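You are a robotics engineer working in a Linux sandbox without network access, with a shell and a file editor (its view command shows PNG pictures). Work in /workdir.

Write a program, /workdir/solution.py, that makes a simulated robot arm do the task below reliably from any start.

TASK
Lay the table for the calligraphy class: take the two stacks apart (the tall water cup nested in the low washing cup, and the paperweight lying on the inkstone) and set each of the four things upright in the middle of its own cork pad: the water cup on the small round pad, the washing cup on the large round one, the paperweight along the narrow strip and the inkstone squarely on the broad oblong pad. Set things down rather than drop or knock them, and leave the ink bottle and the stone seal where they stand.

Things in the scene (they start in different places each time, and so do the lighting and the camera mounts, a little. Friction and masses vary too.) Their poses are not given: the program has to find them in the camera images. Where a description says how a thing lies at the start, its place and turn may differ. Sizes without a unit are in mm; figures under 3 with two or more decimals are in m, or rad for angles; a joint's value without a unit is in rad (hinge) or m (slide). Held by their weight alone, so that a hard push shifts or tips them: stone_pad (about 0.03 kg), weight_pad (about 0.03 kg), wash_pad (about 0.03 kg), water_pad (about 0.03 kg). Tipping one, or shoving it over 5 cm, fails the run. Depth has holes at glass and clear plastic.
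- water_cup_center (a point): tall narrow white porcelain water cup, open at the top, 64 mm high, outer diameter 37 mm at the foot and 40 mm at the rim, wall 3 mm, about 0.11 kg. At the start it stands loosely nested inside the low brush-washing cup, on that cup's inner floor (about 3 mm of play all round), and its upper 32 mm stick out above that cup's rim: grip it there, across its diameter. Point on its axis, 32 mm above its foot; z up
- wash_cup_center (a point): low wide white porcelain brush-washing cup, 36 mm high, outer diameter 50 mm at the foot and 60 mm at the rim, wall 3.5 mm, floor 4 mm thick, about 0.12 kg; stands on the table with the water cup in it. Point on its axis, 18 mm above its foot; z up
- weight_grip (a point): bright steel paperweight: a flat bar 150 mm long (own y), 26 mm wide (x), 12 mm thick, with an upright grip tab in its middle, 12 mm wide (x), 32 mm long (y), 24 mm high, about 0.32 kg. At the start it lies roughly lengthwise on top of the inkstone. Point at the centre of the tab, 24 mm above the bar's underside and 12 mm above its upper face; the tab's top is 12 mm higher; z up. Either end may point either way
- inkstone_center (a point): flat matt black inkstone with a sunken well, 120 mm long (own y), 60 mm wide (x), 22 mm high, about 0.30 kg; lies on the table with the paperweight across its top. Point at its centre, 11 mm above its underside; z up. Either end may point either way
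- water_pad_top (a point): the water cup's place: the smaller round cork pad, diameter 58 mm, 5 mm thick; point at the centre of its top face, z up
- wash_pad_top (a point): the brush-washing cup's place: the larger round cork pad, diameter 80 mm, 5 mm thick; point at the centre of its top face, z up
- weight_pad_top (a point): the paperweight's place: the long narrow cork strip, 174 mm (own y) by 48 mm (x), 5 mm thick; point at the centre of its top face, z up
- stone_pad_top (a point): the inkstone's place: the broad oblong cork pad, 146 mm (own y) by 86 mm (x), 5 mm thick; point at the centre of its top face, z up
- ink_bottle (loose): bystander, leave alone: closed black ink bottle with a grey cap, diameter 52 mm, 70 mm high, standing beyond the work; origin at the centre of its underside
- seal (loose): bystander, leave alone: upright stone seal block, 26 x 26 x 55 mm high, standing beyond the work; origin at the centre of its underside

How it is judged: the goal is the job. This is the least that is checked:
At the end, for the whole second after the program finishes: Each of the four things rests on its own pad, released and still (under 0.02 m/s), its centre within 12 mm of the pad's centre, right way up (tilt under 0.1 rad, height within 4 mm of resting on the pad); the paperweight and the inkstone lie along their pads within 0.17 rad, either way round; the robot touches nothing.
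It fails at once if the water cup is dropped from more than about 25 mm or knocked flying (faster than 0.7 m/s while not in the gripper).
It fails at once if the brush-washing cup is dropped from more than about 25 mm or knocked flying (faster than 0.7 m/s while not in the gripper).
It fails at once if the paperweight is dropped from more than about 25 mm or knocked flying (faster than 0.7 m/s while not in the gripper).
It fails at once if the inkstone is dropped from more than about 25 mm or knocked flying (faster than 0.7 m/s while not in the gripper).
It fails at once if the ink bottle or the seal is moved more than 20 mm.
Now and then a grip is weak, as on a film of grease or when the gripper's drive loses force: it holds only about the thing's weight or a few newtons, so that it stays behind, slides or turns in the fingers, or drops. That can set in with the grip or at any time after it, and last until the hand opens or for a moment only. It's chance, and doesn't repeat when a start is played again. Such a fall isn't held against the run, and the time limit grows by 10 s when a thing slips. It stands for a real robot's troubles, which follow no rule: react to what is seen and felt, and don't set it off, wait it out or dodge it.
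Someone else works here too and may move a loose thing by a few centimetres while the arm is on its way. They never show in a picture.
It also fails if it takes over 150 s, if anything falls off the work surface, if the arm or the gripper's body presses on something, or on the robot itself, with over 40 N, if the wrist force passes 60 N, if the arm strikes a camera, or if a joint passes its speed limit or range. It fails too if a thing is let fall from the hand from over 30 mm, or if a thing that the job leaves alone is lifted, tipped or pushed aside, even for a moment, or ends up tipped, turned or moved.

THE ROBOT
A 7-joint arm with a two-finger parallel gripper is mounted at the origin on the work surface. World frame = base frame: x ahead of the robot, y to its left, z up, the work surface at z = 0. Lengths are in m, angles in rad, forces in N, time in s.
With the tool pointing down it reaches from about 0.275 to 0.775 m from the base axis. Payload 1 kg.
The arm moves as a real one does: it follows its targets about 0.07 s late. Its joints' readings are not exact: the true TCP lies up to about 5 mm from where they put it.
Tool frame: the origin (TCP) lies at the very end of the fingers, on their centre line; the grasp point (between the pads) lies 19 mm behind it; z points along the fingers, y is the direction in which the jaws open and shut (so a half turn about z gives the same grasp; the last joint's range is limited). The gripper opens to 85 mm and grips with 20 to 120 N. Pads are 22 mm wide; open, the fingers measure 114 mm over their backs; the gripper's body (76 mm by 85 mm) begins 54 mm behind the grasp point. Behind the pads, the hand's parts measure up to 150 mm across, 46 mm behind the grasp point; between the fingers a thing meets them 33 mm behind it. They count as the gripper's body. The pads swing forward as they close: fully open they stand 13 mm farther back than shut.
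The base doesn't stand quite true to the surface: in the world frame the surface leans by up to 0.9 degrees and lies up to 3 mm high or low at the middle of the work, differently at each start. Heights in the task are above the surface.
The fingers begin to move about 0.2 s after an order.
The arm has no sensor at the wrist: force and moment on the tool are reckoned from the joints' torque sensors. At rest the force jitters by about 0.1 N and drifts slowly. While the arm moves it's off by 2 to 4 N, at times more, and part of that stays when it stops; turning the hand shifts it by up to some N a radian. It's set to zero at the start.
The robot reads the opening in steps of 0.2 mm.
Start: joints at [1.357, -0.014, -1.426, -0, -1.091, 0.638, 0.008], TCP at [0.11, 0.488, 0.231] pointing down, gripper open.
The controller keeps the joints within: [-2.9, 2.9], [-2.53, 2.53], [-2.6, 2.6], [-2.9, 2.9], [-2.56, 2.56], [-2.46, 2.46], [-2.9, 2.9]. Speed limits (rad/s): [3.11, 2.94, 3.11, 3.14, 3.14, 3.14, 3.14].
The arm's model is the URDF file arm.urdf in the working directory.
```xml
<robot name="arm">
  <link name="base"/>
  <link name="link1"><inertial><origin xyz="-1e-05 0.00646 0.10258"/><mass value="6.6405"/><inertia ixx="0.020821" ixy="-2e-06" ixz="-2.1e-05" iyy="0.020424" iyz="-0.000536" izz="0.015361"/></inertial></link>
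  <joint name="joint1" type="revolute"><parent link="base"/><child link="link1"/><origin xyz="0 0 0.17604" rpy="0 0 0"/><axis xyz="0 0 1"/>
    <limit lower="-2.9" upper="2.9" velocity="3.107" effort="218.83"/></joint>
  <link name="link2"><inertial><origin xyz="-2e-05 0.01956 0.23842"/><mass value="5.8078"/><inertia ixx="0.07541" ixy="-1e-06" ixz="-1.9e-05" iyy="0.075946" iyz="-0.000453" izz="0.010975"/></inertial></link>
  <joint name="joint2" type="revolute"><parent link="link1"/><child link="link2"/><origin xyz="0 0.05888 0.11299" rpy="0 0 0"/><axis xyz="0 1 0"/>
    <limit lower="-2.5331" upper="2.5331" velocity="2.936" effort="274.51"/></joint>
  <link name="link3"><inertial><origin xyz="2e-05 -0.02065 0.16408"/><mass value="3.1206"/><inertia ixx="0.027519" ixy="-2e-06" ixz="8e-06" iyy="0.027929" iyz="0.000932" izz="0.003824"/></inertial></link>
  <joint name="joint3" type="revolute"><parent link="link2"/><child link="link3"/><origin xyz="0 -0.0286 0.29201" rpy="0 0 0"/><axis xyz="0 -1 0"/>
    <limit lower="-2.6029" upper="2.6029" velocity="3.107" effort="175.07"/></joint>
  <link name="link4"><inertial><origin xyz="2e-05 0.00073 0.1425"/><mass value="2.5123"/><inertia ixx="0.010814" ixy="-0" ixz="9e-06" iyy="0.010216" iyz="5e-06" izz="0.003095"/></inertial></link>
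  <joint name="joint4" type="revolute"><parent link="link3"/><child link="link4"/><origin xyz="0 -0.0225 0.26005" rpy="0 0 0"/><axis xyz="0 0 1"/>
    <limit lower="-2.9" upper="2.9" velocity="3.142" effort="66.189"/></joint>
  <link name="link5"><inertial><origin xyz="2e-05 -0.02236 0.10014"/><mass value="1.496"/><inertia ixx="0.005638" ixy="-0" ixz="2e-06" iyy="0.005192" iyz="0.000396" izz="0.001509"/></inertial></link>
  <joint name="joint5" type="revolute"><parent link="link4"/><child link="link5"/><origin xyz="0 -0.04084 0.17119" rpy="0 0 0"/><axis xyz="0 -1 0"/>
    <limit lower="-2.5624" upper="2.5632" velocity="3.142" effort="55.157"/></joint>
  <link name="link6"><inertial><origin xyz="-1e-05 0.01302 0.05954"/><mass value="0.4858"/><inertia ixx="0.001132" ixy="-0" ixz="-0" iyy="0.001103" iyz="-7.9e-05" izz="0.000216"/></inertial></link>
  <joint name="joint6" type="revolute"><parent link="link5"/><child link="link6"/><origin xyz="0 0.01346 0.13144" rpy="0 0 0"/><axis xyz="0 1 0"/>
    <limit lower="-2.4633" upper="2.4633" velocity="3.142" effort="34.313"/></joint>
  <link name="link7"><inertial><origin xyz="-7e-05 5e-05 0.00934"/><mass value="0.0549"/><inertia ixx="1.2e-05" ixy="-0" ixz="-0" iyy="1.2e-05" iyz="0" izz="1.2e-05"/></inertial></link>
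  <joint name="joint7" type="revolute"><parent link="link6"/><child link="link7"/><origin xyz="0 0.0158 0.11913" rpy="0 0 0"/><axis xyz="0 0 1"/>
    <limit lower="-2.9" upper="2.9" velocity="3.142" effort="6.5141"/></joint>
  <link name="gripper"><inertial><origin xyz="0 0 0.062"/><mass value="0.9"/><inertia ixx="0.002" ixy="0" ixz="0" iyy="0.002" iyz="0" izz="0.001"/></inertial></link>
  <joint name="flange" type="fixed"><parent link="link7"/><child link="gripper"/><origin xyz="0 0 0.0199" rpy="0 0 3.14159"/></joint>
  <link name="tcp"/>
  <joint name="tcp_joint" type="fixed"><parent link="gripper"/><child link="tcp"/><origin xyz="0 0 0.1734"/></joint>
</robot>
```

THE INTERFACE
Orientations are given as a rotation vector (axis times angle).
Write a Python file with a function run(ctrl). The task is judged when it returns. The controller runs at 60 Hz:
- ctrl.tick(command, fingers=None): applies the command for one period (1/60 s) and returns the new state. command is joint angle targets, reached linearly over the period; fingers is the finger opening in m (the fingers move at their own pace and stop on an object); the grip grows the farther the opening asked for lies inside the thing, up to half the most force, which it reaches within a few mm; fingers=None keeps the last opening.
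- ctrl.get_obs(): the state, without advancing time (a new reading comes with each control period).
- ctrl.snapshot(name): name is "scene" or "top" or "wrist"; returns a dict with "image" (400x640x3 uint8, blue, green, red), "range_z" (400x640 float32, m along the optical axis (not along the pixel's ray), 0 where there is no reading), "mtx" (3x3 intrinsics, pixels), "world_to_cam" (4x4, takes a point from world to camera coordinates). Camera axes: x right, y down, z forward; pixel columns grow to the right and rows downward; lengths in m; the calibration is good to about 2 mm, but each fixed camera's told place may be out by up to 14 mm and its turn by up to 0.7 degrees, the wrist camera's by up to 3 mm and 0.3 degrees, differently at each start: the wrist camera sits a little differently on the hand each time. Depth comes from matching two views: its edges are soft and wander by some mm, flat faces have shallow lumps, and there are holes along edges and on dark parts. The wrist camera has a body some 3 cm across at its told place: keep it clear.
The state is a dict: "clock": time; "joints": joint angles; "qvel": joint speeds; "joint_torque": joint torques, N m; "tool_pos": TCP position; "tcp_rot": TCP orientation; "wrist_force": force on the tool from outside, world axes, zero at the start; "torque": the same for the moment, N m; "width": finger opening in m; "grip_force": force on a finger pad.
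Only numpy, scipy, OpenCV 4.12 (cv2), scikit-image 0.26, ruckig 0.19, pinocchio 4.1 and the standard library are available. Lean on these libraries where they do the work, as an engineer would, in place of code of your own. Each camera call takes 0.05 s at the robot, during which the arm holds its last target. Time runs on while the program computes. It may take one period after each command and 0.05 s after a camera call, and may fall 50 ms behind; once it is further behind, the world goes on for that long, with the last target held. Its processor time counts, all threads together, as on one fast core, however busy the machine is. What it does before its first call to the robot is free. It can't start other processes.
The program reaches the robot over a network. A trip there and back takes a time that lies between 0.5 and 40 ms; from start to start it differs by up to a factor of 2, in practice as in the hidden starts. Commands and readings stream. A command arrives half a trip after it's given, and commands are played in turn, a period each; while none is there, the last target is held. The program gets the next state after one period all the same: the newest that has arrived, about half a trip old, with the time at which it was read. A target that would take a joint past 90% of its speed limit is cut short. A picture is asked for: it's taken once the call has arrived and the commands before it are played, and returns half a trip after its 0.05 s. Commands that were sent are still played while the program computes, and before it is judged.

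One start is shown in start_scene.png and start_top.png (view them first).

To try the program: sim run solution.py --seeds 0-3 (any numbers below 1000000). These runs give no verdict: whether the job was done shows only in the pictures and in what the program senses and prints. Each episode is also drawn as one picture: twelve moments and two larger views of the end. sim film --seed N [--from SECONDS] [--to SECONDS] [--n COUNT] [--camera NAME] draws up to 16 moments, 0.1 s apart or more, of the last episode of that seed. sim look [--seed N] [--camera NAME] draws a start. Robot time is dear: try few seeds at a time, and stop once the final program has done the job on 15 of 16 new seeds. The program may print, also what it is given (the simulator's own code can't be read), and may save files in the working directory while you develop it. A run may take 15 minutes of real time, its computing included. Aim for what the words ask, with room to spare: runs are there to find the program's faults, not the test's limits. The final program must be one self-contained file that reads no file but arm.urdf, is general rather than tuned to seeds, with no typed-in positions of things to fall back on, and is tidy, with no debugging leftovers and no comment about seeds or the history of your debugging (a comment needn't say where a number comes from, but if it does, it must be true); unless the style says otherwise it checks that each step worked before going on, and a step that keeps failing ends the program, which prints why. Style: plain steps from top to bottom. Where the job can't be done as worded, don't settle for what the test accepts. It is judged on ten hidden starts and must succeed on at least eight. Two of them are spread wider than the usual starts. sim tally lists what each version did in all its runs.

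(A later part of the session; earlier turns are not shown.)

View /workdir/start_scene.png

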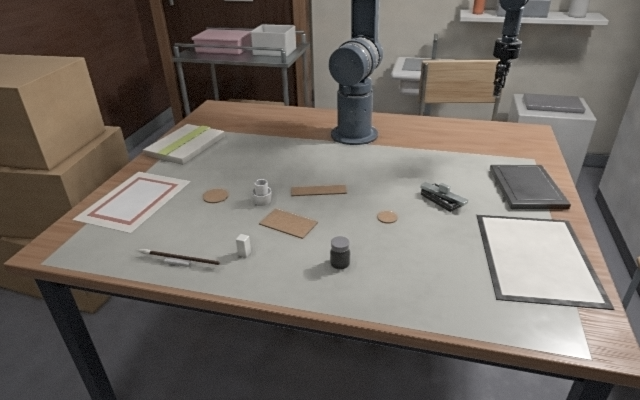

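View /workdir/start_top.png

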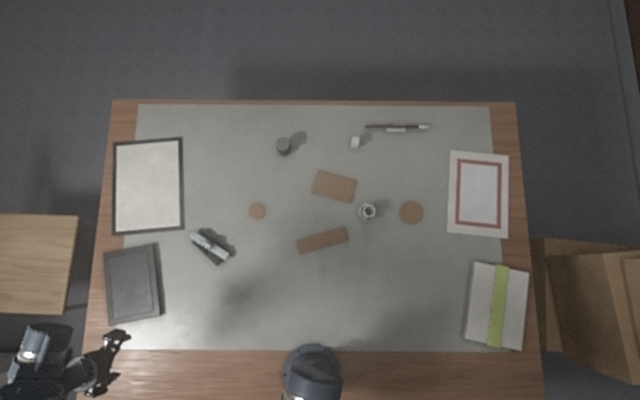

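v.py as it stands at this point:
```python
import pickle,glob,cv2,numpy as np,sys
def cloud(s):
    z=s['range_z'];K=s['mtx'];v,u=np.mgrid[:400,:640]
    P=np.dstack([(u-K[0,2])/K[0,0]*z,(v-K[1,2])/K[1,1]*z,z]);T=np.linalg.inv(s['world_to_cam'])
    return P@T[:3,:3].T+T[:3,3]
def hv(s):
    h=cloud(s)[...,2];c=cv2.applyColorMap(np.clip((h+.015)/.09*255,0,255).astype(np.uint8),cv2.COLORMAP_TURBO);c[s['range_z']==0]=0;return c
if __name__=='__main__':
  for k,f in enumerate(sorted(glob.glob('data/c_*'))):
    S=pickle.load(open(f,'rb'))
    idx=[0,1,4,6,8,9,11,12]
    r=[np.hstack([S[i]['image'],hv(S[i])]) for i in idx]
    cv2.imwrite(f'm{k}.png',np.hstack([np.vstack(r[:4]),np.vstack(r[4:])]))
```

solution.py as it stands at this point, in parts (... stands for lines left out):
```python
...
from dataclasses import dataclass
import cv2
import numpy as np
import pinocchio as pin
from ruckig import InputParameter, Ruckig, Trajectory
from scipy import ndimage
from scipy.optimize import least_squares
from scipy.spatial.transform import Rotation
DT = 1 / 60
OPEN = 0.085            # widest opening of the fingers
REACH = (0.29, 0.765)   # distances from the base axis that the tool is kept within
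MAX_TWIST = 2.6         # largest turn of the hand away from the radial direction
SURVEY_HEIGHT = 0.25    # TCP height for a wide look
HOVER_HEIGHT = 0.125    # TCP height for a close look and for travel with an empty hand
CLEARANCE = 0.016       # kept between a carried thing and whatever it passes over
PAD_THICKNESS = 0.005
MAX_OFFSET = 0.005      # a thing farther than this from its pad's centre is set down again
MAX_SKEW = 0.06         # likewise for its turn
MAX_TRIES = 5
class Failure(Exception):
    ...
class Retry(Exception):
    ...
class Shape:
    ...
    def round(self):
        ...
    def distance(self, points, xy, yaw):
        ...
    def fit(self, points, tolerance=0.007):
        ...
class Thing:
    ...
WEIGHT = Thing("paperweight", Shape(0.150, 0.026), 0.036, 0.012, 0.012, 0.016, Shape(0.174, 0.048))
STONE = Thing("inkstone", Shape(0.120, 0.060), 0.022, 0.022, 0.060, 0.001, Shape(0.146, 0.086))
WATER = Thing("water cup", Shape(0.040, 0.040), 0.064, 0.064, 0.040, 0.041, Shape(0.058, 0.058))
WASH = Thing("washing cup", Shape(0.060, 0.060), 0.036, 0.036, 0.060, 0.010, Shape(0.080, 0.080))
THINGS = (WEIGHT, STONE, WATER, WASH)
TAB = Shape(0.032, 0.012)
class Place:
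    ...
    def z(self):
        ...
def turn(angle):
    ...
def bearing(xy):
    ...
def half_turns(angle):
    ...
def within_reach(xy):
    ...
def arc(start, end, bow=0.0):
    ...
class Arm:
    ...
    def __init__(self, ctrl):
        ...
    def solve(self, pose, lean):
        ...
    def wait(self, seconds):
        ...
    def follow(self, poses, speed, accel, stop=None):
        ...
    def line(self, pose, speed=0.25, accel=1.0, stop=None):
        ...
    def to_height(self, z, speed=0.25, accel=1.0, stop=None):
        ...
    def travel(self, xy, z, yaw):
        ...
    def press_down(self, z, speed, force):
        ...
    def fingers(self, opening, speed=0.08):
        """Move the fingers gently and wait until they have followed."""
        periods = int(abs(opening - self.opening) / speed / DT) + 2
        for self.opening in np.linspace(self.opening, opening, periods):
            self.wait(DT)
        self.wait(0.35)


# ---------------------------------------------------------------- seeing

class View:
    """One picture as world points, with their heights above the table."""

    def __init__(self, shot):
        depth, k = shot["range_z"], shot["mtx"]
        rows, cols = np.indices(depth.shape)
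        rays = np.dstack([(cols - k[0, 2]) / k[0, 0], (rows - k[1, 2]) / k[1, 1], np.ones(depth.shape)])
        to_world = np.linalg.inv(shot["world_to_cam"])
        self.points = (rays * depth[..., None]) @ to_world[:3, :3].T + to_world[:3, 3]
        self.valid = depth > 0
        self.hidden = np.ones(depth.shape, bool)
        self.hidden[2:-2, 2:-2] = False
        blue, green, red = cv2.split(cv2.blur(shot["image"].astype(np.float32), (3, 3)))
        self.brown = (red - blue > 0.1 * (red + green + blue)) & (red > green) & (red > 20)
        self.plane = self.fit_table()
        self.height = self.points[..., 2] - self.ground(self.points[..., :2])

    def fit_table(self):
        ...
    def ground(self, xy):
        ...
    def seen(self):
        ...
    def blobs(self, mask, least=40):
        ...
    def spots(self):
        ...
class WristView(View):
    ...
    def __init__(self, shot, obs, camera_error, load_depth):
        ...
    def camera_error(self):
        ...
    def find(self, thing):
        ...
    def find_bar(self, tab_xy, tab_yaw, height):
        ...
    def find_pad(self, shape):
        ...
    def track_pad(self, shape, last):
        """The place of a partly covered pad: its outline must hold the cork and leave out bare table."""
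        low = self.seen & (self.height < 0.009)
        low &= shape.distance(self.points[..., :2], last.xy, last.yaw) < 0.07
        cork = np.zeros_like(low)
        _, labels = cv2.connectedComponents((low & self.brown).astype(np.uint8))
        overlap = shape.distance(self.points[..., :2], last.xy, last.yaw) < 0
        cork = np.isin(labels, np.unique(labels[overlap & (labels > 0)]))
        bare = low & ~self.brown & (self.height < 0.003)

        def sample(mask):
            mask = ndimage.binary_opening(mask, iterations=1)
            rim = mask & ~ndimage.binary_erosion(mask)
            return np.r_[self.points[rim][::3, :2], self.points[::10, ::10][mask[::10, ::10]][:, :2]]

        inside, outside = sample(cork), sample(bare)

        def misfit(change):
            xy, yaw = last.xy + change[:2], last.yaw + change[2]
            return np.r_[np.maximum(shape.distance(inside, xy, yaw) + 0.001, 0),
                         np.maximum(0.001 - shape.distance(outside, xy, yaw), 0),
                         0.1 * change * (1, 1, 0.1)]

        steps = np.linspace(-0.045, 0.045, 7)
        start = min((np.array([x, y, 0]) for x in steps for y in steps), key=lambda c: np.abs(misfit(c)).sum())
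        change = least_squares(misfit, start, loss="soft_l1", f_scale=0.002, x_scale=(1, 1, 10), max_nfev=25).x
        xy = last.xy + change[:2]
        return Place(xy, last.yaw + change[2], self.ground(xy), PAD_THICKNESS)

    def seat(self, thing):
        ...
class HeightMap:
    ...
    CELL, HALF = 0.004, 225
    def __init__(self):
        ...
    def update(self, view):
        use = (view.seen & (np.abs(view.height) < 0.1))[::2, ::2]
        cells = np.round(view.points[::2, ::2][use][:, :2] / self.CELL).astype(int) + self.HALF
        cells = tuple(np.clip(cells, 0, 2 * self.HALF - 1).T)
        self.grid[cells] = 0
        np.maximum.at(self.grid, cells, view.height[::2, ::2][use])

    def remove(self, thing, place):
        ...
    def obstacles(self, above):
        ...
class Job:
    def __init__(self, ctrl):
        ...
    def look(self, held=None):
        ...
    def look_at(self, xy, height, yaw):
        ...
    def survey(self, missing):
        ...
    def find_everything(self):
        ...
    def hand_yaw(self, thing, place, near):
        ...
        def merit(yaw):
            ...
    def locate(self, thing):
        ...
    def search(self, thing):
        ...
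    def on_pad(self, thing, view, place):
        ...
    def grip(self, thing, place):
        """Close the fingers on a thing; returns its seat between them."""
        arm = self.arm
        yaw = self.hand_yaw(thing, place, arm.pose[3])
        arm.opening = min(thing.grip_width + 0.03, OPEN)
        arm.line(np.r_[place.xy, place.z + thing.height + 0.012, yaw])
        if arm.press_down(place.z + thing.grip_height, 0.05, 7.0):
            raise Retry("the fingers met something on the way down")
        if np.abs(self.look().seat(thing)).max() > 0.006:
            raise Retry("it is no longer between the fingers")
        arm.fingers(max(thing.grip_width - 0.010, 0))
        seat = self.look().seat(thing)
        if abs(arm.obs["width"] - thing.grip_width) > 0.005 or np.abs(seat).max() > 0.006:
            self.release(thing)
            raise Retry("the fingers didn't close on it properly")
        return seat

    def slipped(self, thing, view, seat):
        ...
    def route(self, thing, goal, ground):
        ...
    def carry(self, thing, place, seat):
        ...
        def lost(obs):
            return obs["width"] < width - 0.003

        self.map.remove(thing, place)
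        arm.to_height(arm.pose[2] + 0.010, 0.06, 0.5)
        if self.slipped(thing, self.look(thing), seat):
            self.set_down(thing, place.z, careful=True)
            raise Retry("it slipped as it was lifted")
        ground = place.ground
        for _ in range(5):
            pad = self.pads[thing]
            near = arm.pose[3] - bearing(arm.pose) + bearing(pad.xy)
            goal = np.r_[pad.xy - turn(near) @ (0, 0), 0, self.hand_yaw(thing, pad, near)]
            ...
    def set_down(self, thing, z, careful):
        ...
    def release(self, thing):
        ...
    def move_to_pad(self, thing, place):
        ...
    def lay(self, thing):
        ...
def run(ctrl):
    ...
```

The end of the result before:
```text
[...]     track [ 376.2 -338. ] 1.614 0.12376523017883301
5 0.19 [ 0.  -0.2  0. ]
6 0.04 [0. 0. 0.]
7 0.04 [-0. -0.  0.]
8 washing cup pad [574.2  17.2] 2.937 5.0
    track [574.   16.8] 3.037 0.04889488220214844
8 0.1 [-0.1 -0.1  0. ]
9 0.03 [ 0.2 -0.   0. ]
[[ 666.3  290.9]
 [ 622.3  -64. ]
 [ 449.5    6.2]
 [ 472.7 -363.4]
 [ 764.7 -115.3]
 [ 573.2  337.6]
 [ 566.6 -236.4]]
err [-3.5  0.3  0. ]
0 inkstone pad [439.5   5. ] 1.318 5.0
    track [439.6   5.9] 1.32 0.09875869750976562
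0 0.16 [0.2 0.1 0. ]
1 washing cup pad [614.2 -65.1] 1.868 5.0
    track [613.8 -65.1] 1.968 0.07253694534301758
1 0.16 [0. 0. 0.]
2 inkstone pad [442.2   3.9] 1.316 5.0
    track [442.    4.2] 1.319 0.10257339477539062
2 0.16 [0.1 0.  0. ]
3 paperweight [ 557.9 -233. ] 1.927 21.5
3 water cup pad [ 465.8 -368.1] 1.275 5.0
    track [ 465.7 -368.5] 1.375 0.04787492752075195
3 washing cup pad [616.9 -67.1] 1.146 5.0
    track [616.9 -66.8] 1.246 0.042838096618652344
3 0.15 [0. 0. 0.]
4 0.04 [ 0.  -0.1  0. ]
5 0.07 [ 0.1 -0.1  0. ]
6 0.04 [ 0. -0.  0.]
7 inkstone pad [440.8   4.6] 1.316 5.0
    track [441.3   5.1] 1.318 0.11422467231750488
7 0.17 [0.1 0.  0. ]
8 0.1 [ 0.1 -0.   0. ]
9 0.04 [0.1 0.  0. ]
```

```bash
cd /workdir; cat solution.py devtail.py > dev.py; sim run dev.py --seeds 0-1
```

```text
seed 0: ran (74.92 s, 2.17 s of it while the program computed)
  peaks (forces smoothed over 0.04 s; joint_speed as a share of its limit): {'wrist_N': 29.75, 'joint_speed': 0.61}
  printed:
    21.9 paperweight: 1.3 mm and 0.000 rad off its pad's centre, 4.4 mm above the table
    38.3 inkstone: 0.3 mm and 0.005 rad off its pad's centre, 3.9 mm above the table
    53.5 water cup: 0.2 mm and 0.000 rad off its pad's centre, 3.7 mm above the table
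    67.1 washing cup: 1.0 mm and 0.000 rad off its pad's centre, 3.9 mm above the table
    68.8 water cup: 0.3 mm and 0.000 rad off its pad's centre, 3.7 mm above the table
    71.2 inkstone: 0.1 mm and 0.003 rad off its pad's centre, 3.9 mm above the table
    73.6 paperweight: 1.5 mm and 0.000 rad off its pad's centre, 4.4 mm above the table
    73.6 All four things stand on their pads.
    data/r_216642394.pkl seats [[-0.4, -0.9], [-0.4, -0.8], [-0.1, -0.8], [-0.0, -0.7], [1.2, -1.2], [1.2, -0.9], [1.2, -0.7], [1.2, -0.6], [0.1, -1.0], [0.1, -0.7], [0.1, -0.4], [0.2, -0.5], [0.6, -1.2], [0.7, -0.4], [0.7, -0.2], [0.8, -0.3]]
seed 1: ran (71.89 s, 2.57 s of it while the program computed)
  peaks (forces smoothed over 0.04 s; joint_speed as a share of its limit): {'wrist_N': 31.21, 'joint_speed': 0.62}
  printed:
    23.7 paperweight: 2.0 mm and 0.004 rad off its pad's centre, 4.3 mm above the table
    39.1 inkstone: 1.8 mm and 0.003 rad off its pad's centre, 3.7 mm above the table
    52.6 water cup: 1.1 mm and 0.000 rad off its pad's centre, 3.5 mm above the table
    66.0 washing cup: 1.6 mm and 0.000 rad off its pad's centre, 3.8 mm above the table
    67.2 water cup: 0.7 mm and 0.000 rad off its pad's centre, 3.5 mm above the table
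    69.3 inkstone: 1.7 mm and 0.010 rad off its pad's centre, 3.7 mm above the table
    70.5 paperweight: 1.6 mm and 0.002 rad off its pad's centre, 4.2 mm above the table
    70.5 All four things stand on their pads.
    data/r_216637216.pkl seats [[-0.1, -0.6], [0.4, -0.5], [0.3, -0.5], [0.4, -0.3], [1.0, -0.6], [1.2, -0.2], [1.5, -0.0], [1.2, -0.1], [0.4, -0.4], [0.4, -0.0], [0.3, 0.1], [0.4, 0.0], [1.2, -0.7], [1.0, -0.1], [0.9, 0.1], [1.0, 0.2]]
seed 0 drawn, picture: /workdir/pics/film_4_0.png
seed 1 drawn, picture: /workdir/pics/film_4_1.png
2 run
```

View /workdir/pics/film_4_0.png

```bash
cd /workdir; python3 -c "import matplotlib" ; cat > p.py <<'E'
import pickle,sys,numpy as np,cv2
from v import hv
S,L=pickle.load(open(sys.argv[1],'rb'))
t0,t1=(float(sys.argv[2]),float(sys.argv[3])) if len(sys.argv)>2 else (0,L[-1,0])
W=2000;rows=[]
m=(L[:,0]>=t0)&(L[:,0]<=t1);A=L[m]
for name,ys,lo,hi in(('z',[A[:,3]*1000],0,140),('F xyz',[A[:,4],A[:,5],A[:,6]],-10,30),('w,cmd,grip',[A[:,7]*1000,A[:,9]*1000,A[:,8]],0,90)):
    im=np.full((350,W,3),255,np.uint8)
    for g in np.arange(lo,hi,10 if name[0]!='F' else 5):
        y=int(349-(g-lo)/(hi-lo)*349);cv2.line(im,(0,y),(W,y),(225,)*3);cv2.putText(im,str(g),(0,y),0,.4,(0,0,0))
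    for t in np.arange(np.ceil(t0),t1,1 if t1-t0<30 else 5):
        x=int((t-t0)/(t1-t0)*W);cv2.line(im,(x,0),(x,350),(225,)*3);cv2.putText(im,'%d'%t,(x,12),0,.4,(0,0,0))
    for y,c in zip(ys[::-1],[(0,0,220),(0,160,0),(220,0,0)]):
        cv2.polylines(im,[np.c_[(A[:,0]-t0)/(t1-t0)*W,349-(y-lo)/(hi-lo)*349].astype(np.int32)],False,c)
    rows.append(im)
cv2.imwrite('p.png',np.vstack(rows))
X=[s for s in S if t0<=s['obs']['clock']<=t1][:36];ims=[]
for s in X:
    i=cv2.resize(s['image'],(400,250));cv2.putText(i,'%.1f'%s['obs']['clock'],(5,20),0,.7,(0,255,255),2);ims.append(i)
ims+=[ims[0]*0]*(-len(ims)%6)
cv2.imwrite('m.png',np.vstack([np.hstack(ims[i:i+6]) for i in range(0,len(ims),6)]))
E
python3 p.py data/r_216642394.pkl
```

View /workdir/p.png

View /workdir/m.png

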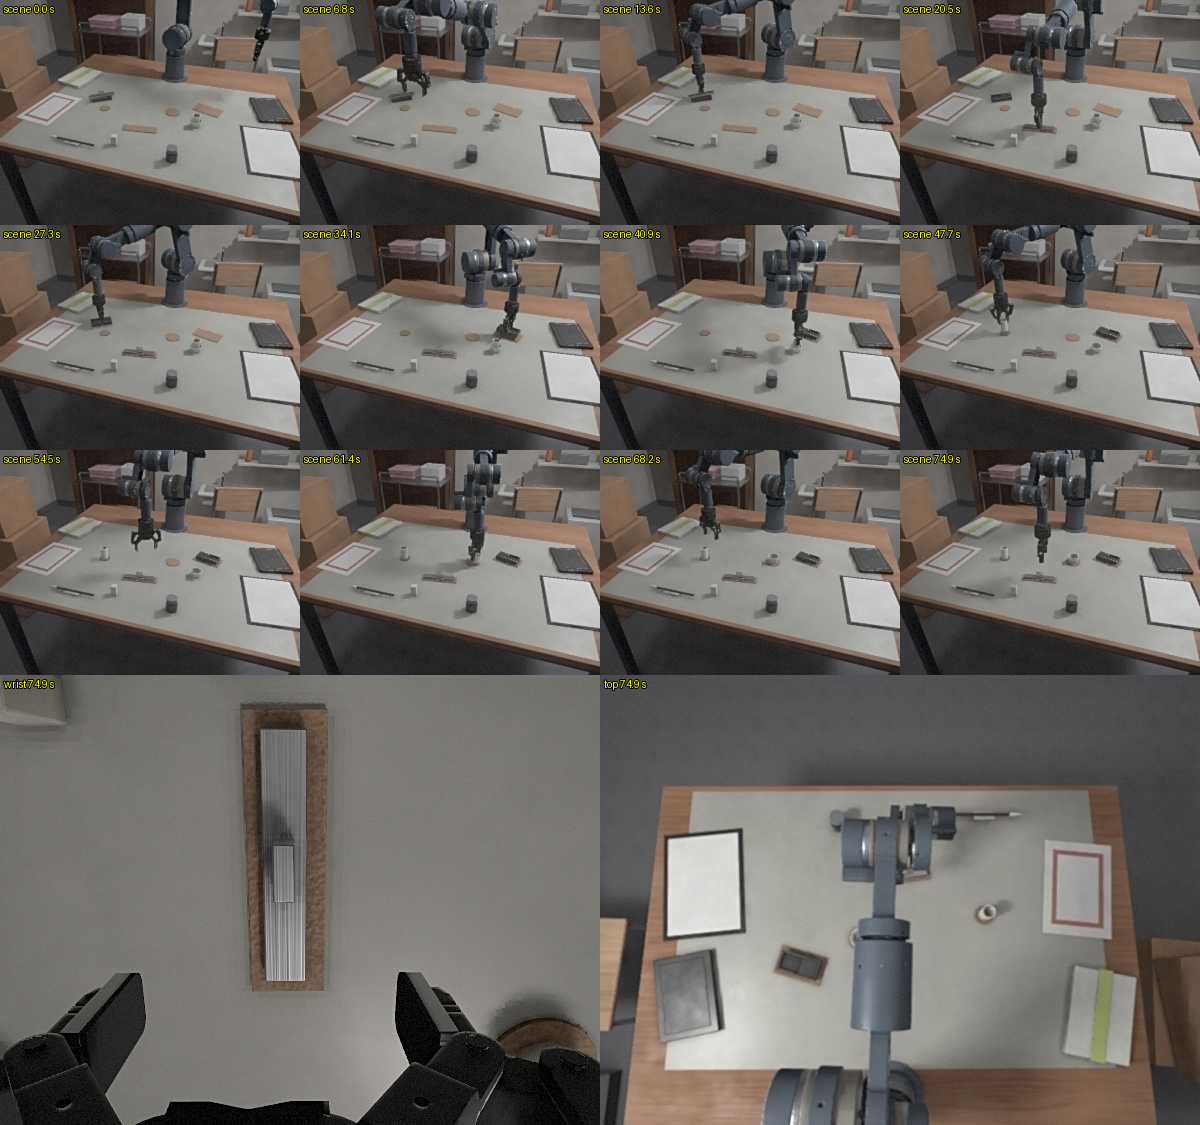

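```text
Traceback (most recent call last):
  File "<string>", line 1, in <module>
    import matplotlib
ModuleNotFoundError: No module named 'matplotlib'
```

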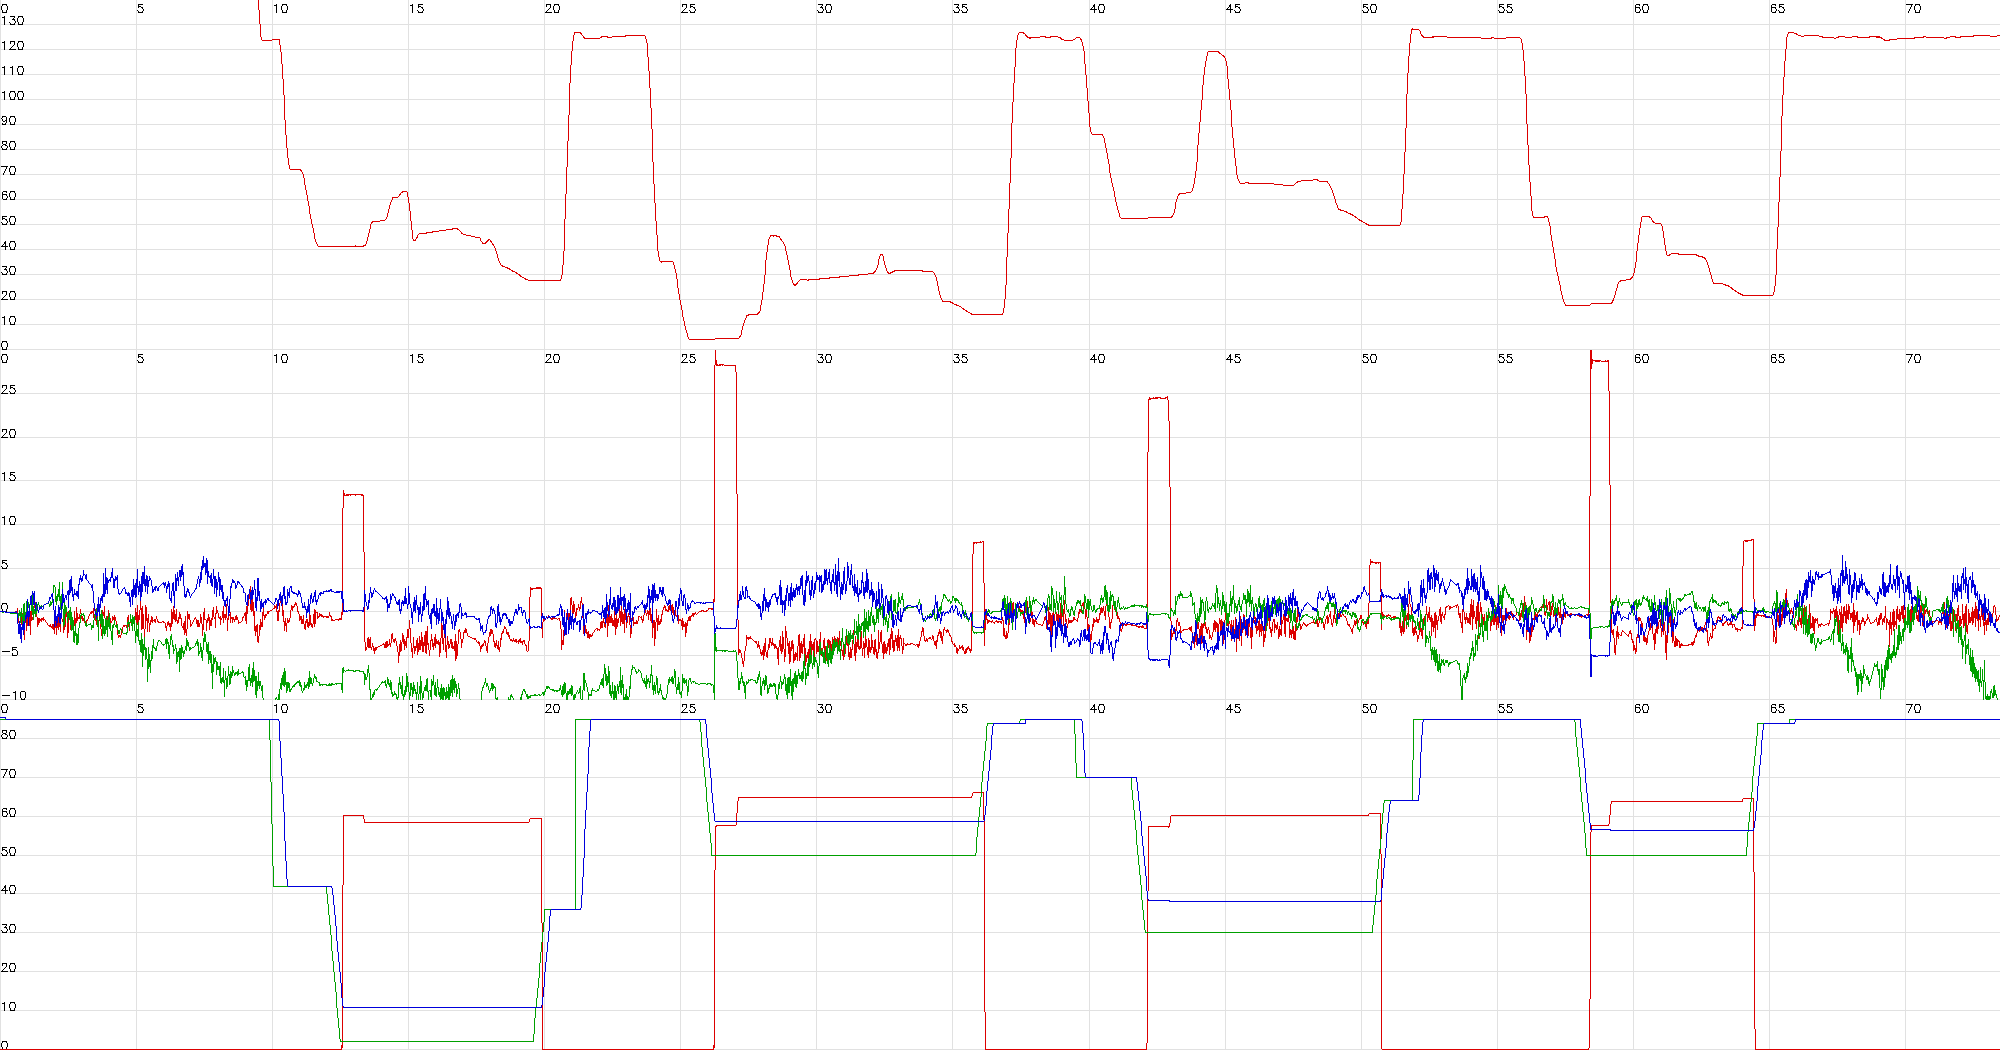

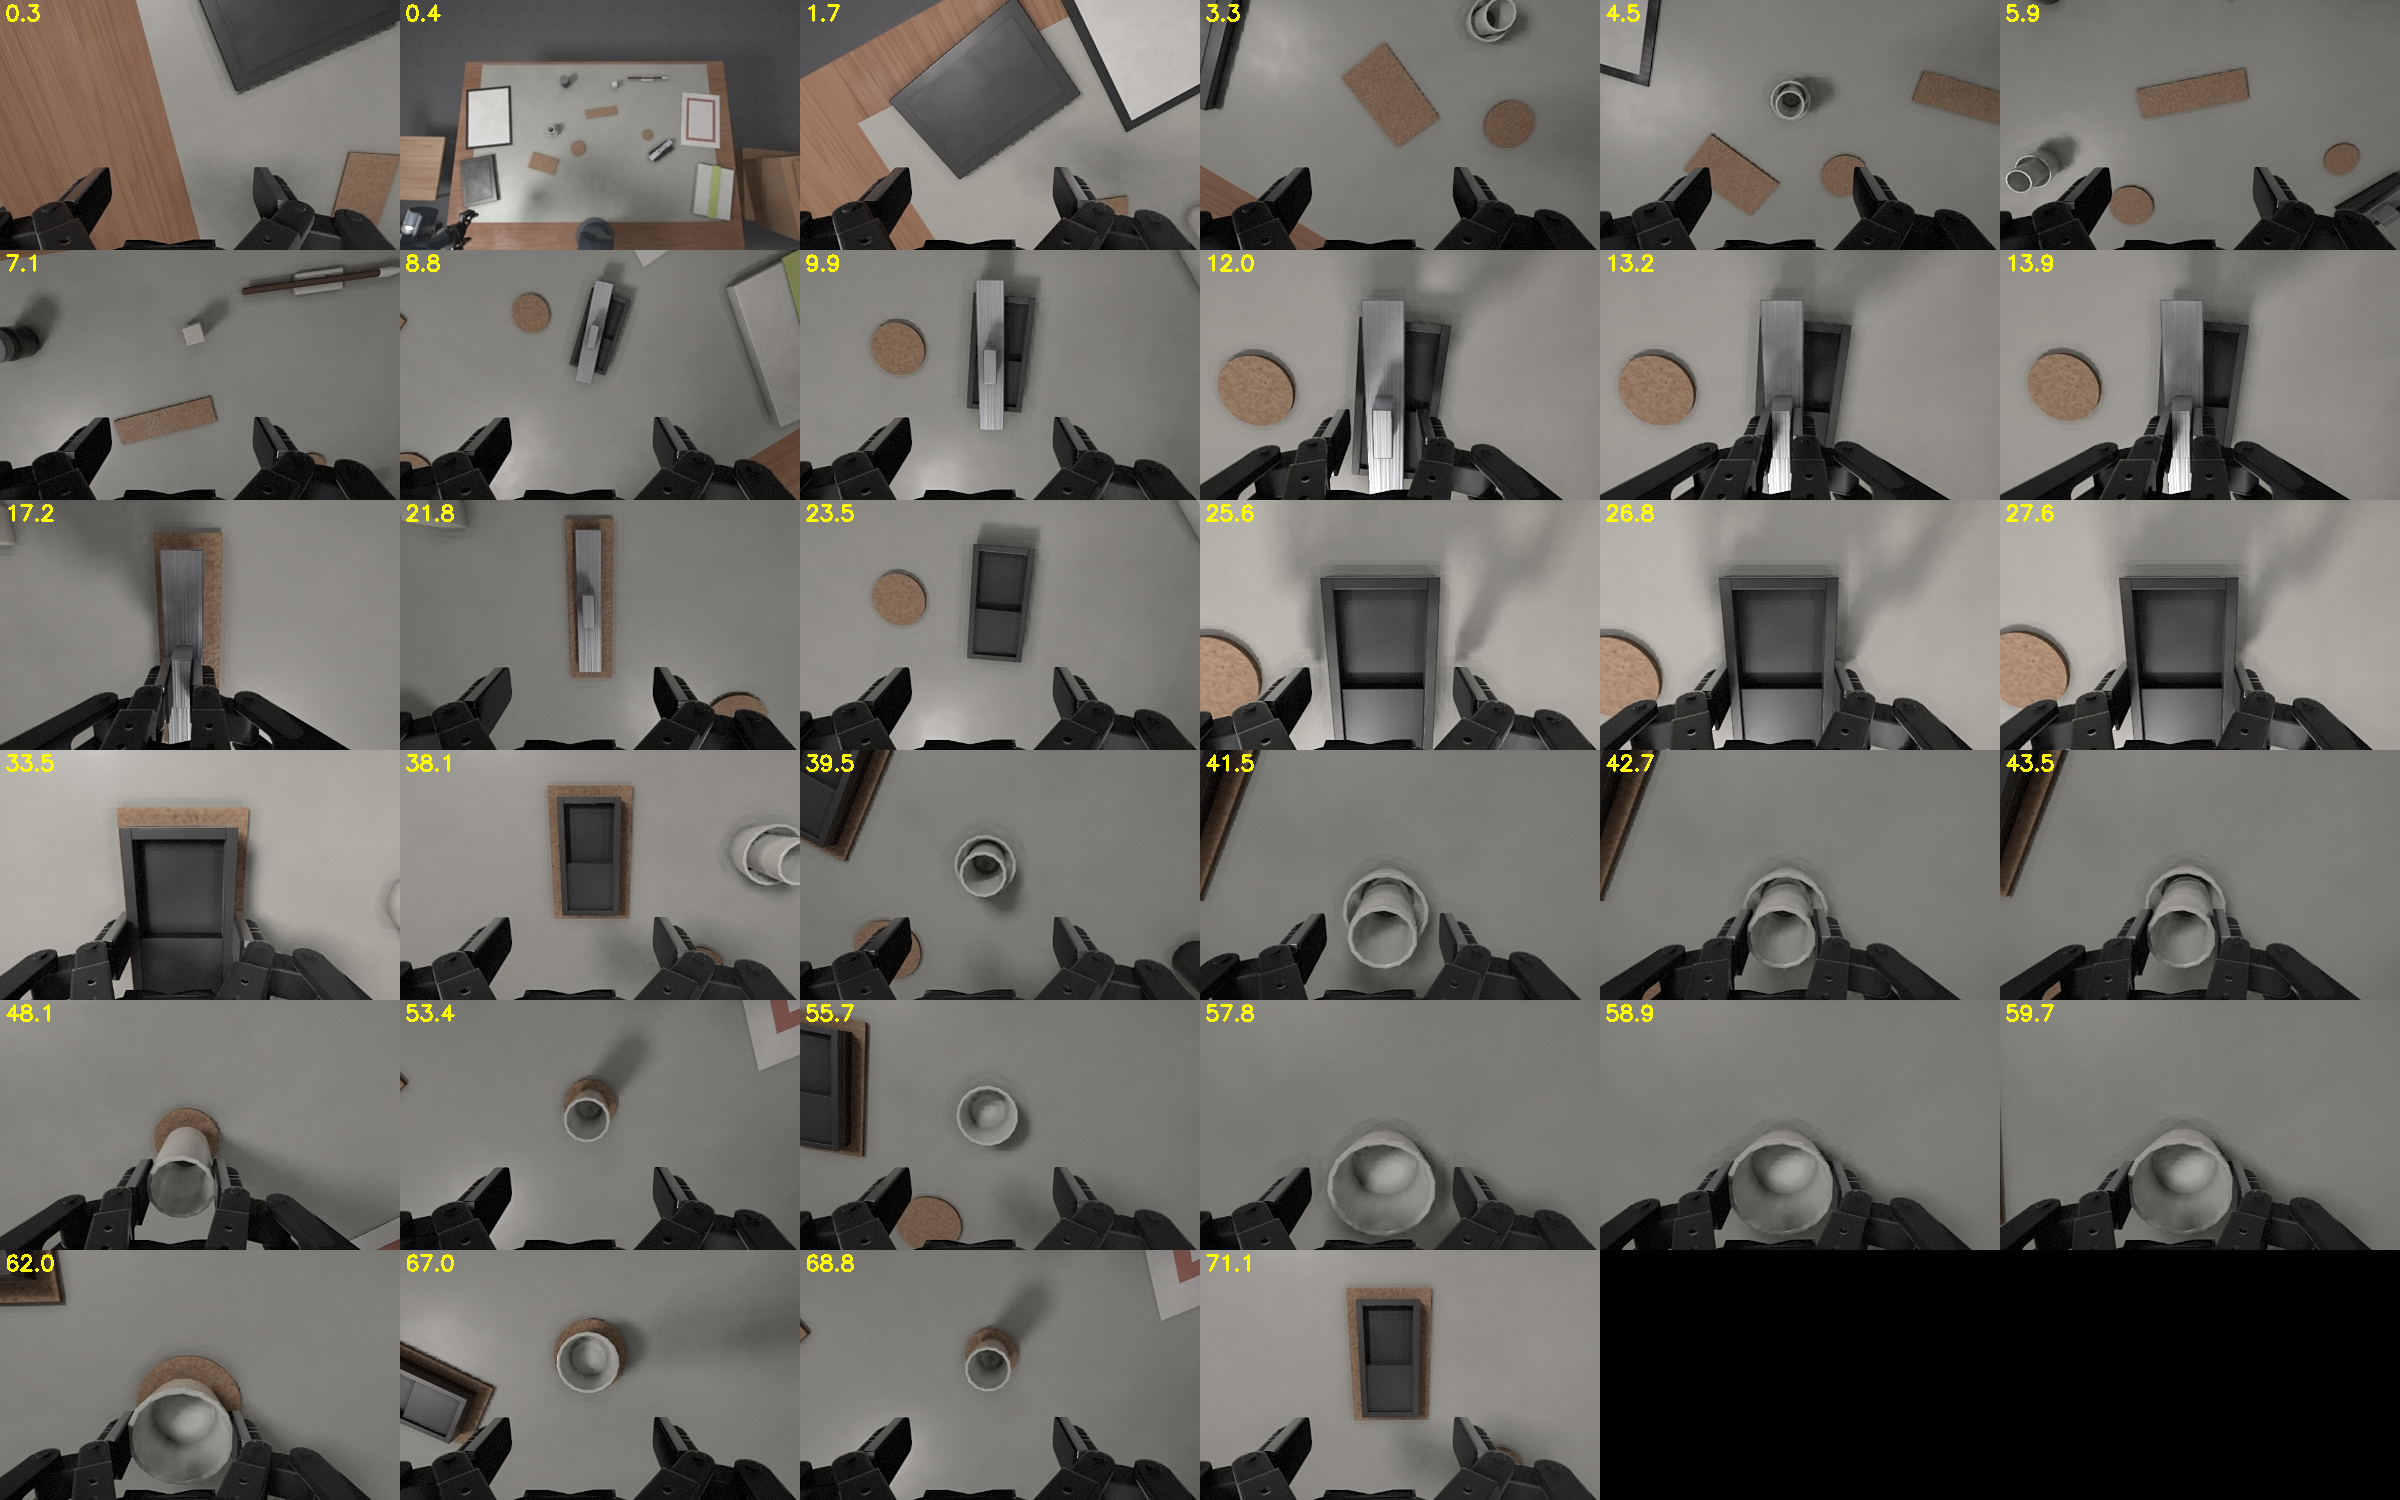

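```bash
cd /workdir; python3 - <<'E'
s=open('solution.py').read()
def rep(a,b):
    global s
    assert s.count(a)==1,a
    s=s.replace(a,b)
rep('''        self.valid = depth > 0
''','''        self.valid = depth > 0
        nearest = cv2.erode(np.where(self.valid, depth, np.inf).astype(np.float32), np.ones((3, 3), np.uint8))
        self.smeared = depth - nearest > 0.012 * depth  # on the soft flank of an edge
''')
rep("use = (view.seen & (np.abs(view.height) < 0.1))[::2, ::2]","use = view.seen & ~view.smeared & (np.abs(view.height) < 0.1)")
rep("view.points[::2, ::2][use][:, :2] / self.CELL","view.points[use][:, :2] / self.CELL")
rep("view.height[::2, ::2][use])","view.height[use])")
rep('''        """Move the fingers gently and wait until they have followed."""
        periods = int(abs(opening - self.opening) / speed / DT) + 2
        for self.opening in np.linspace(self.opening, opening, periods):
            self.wait(DT)
        self.wait(0.35)
''','''        """Move the fingers gently and wait until they have followed."""
        for self.opening in np.linspace(self.opening, opening, int(abs(opening - self.opening) / speed / DT) + 2):
            self.wait(DT)
        self.wait(0.35)

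    def squeeze(self, width):
        """Close on a thing, giving way upward as the pads swing forward and press it down."""
        rest = self.obs["wrist_force"][2]
        fast = np.arange(self.opening, width + 0.003, -0.08 * DT)
        slow = np.arange(width + 0.003, width - 0.010, -0.015 * DT)
        for self.opening in np.r_[fast, slow, np.full(10, slow[-1])]:
            self.pose[2] += 0.0002 * DT * np.clip(self.obs["wrist_force"][2] - rest - 2, 0, 25)
            self.q = self.solve(self.pose, self.lean)
            self.wait(DT)
''')
rep("arm.fingers(max(thing.grip_width - 0.010, 0))","arm.squeeze(thing.grip_width)")
rep("pad.xy - turn(near) @ (0, 0)","pad.xy")
rep("        cork = np.zeros_like(low)\n","")
rep('''abs(arm.obs["width"] - thing.grip_width) > 0.005''','''abs(arm.obs["width"] - thing.grip_width) > 0.007''')
open('solution.py','w').write(s)
E
cat > t2.py <<'E'
from v import *
import solution as s
S,L=pickle.load(open(sys.argv[1],'rb'))
M=s.HeightMap();ims=[]
for x in S[1:]:
    t=x['obs']['clock']
    if x['name']=='top':M.update(s.View(x))
    elif x['obs']['tool_pos'][2]>.11:M.update(s.WristView(x,x['obs'],np.zeros(3),0))
    if abs(t-8.8)<.1 or abs(t-39.5)<.1:
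        g=M.grid[290:430,100:350];ims.append(cv2.resize(cv2.applyColorMap(np.clip(g/.075*255,0,255).astype(np.uint8),cv2.COLORMAP_TURBO),None,fx=5,fy=5,interpolation=0))
cv2.imwrite('m.png',np.vstack(ims))
E
python3 t2.py data/r_216642394.pkl
```

View /workdir/m.png

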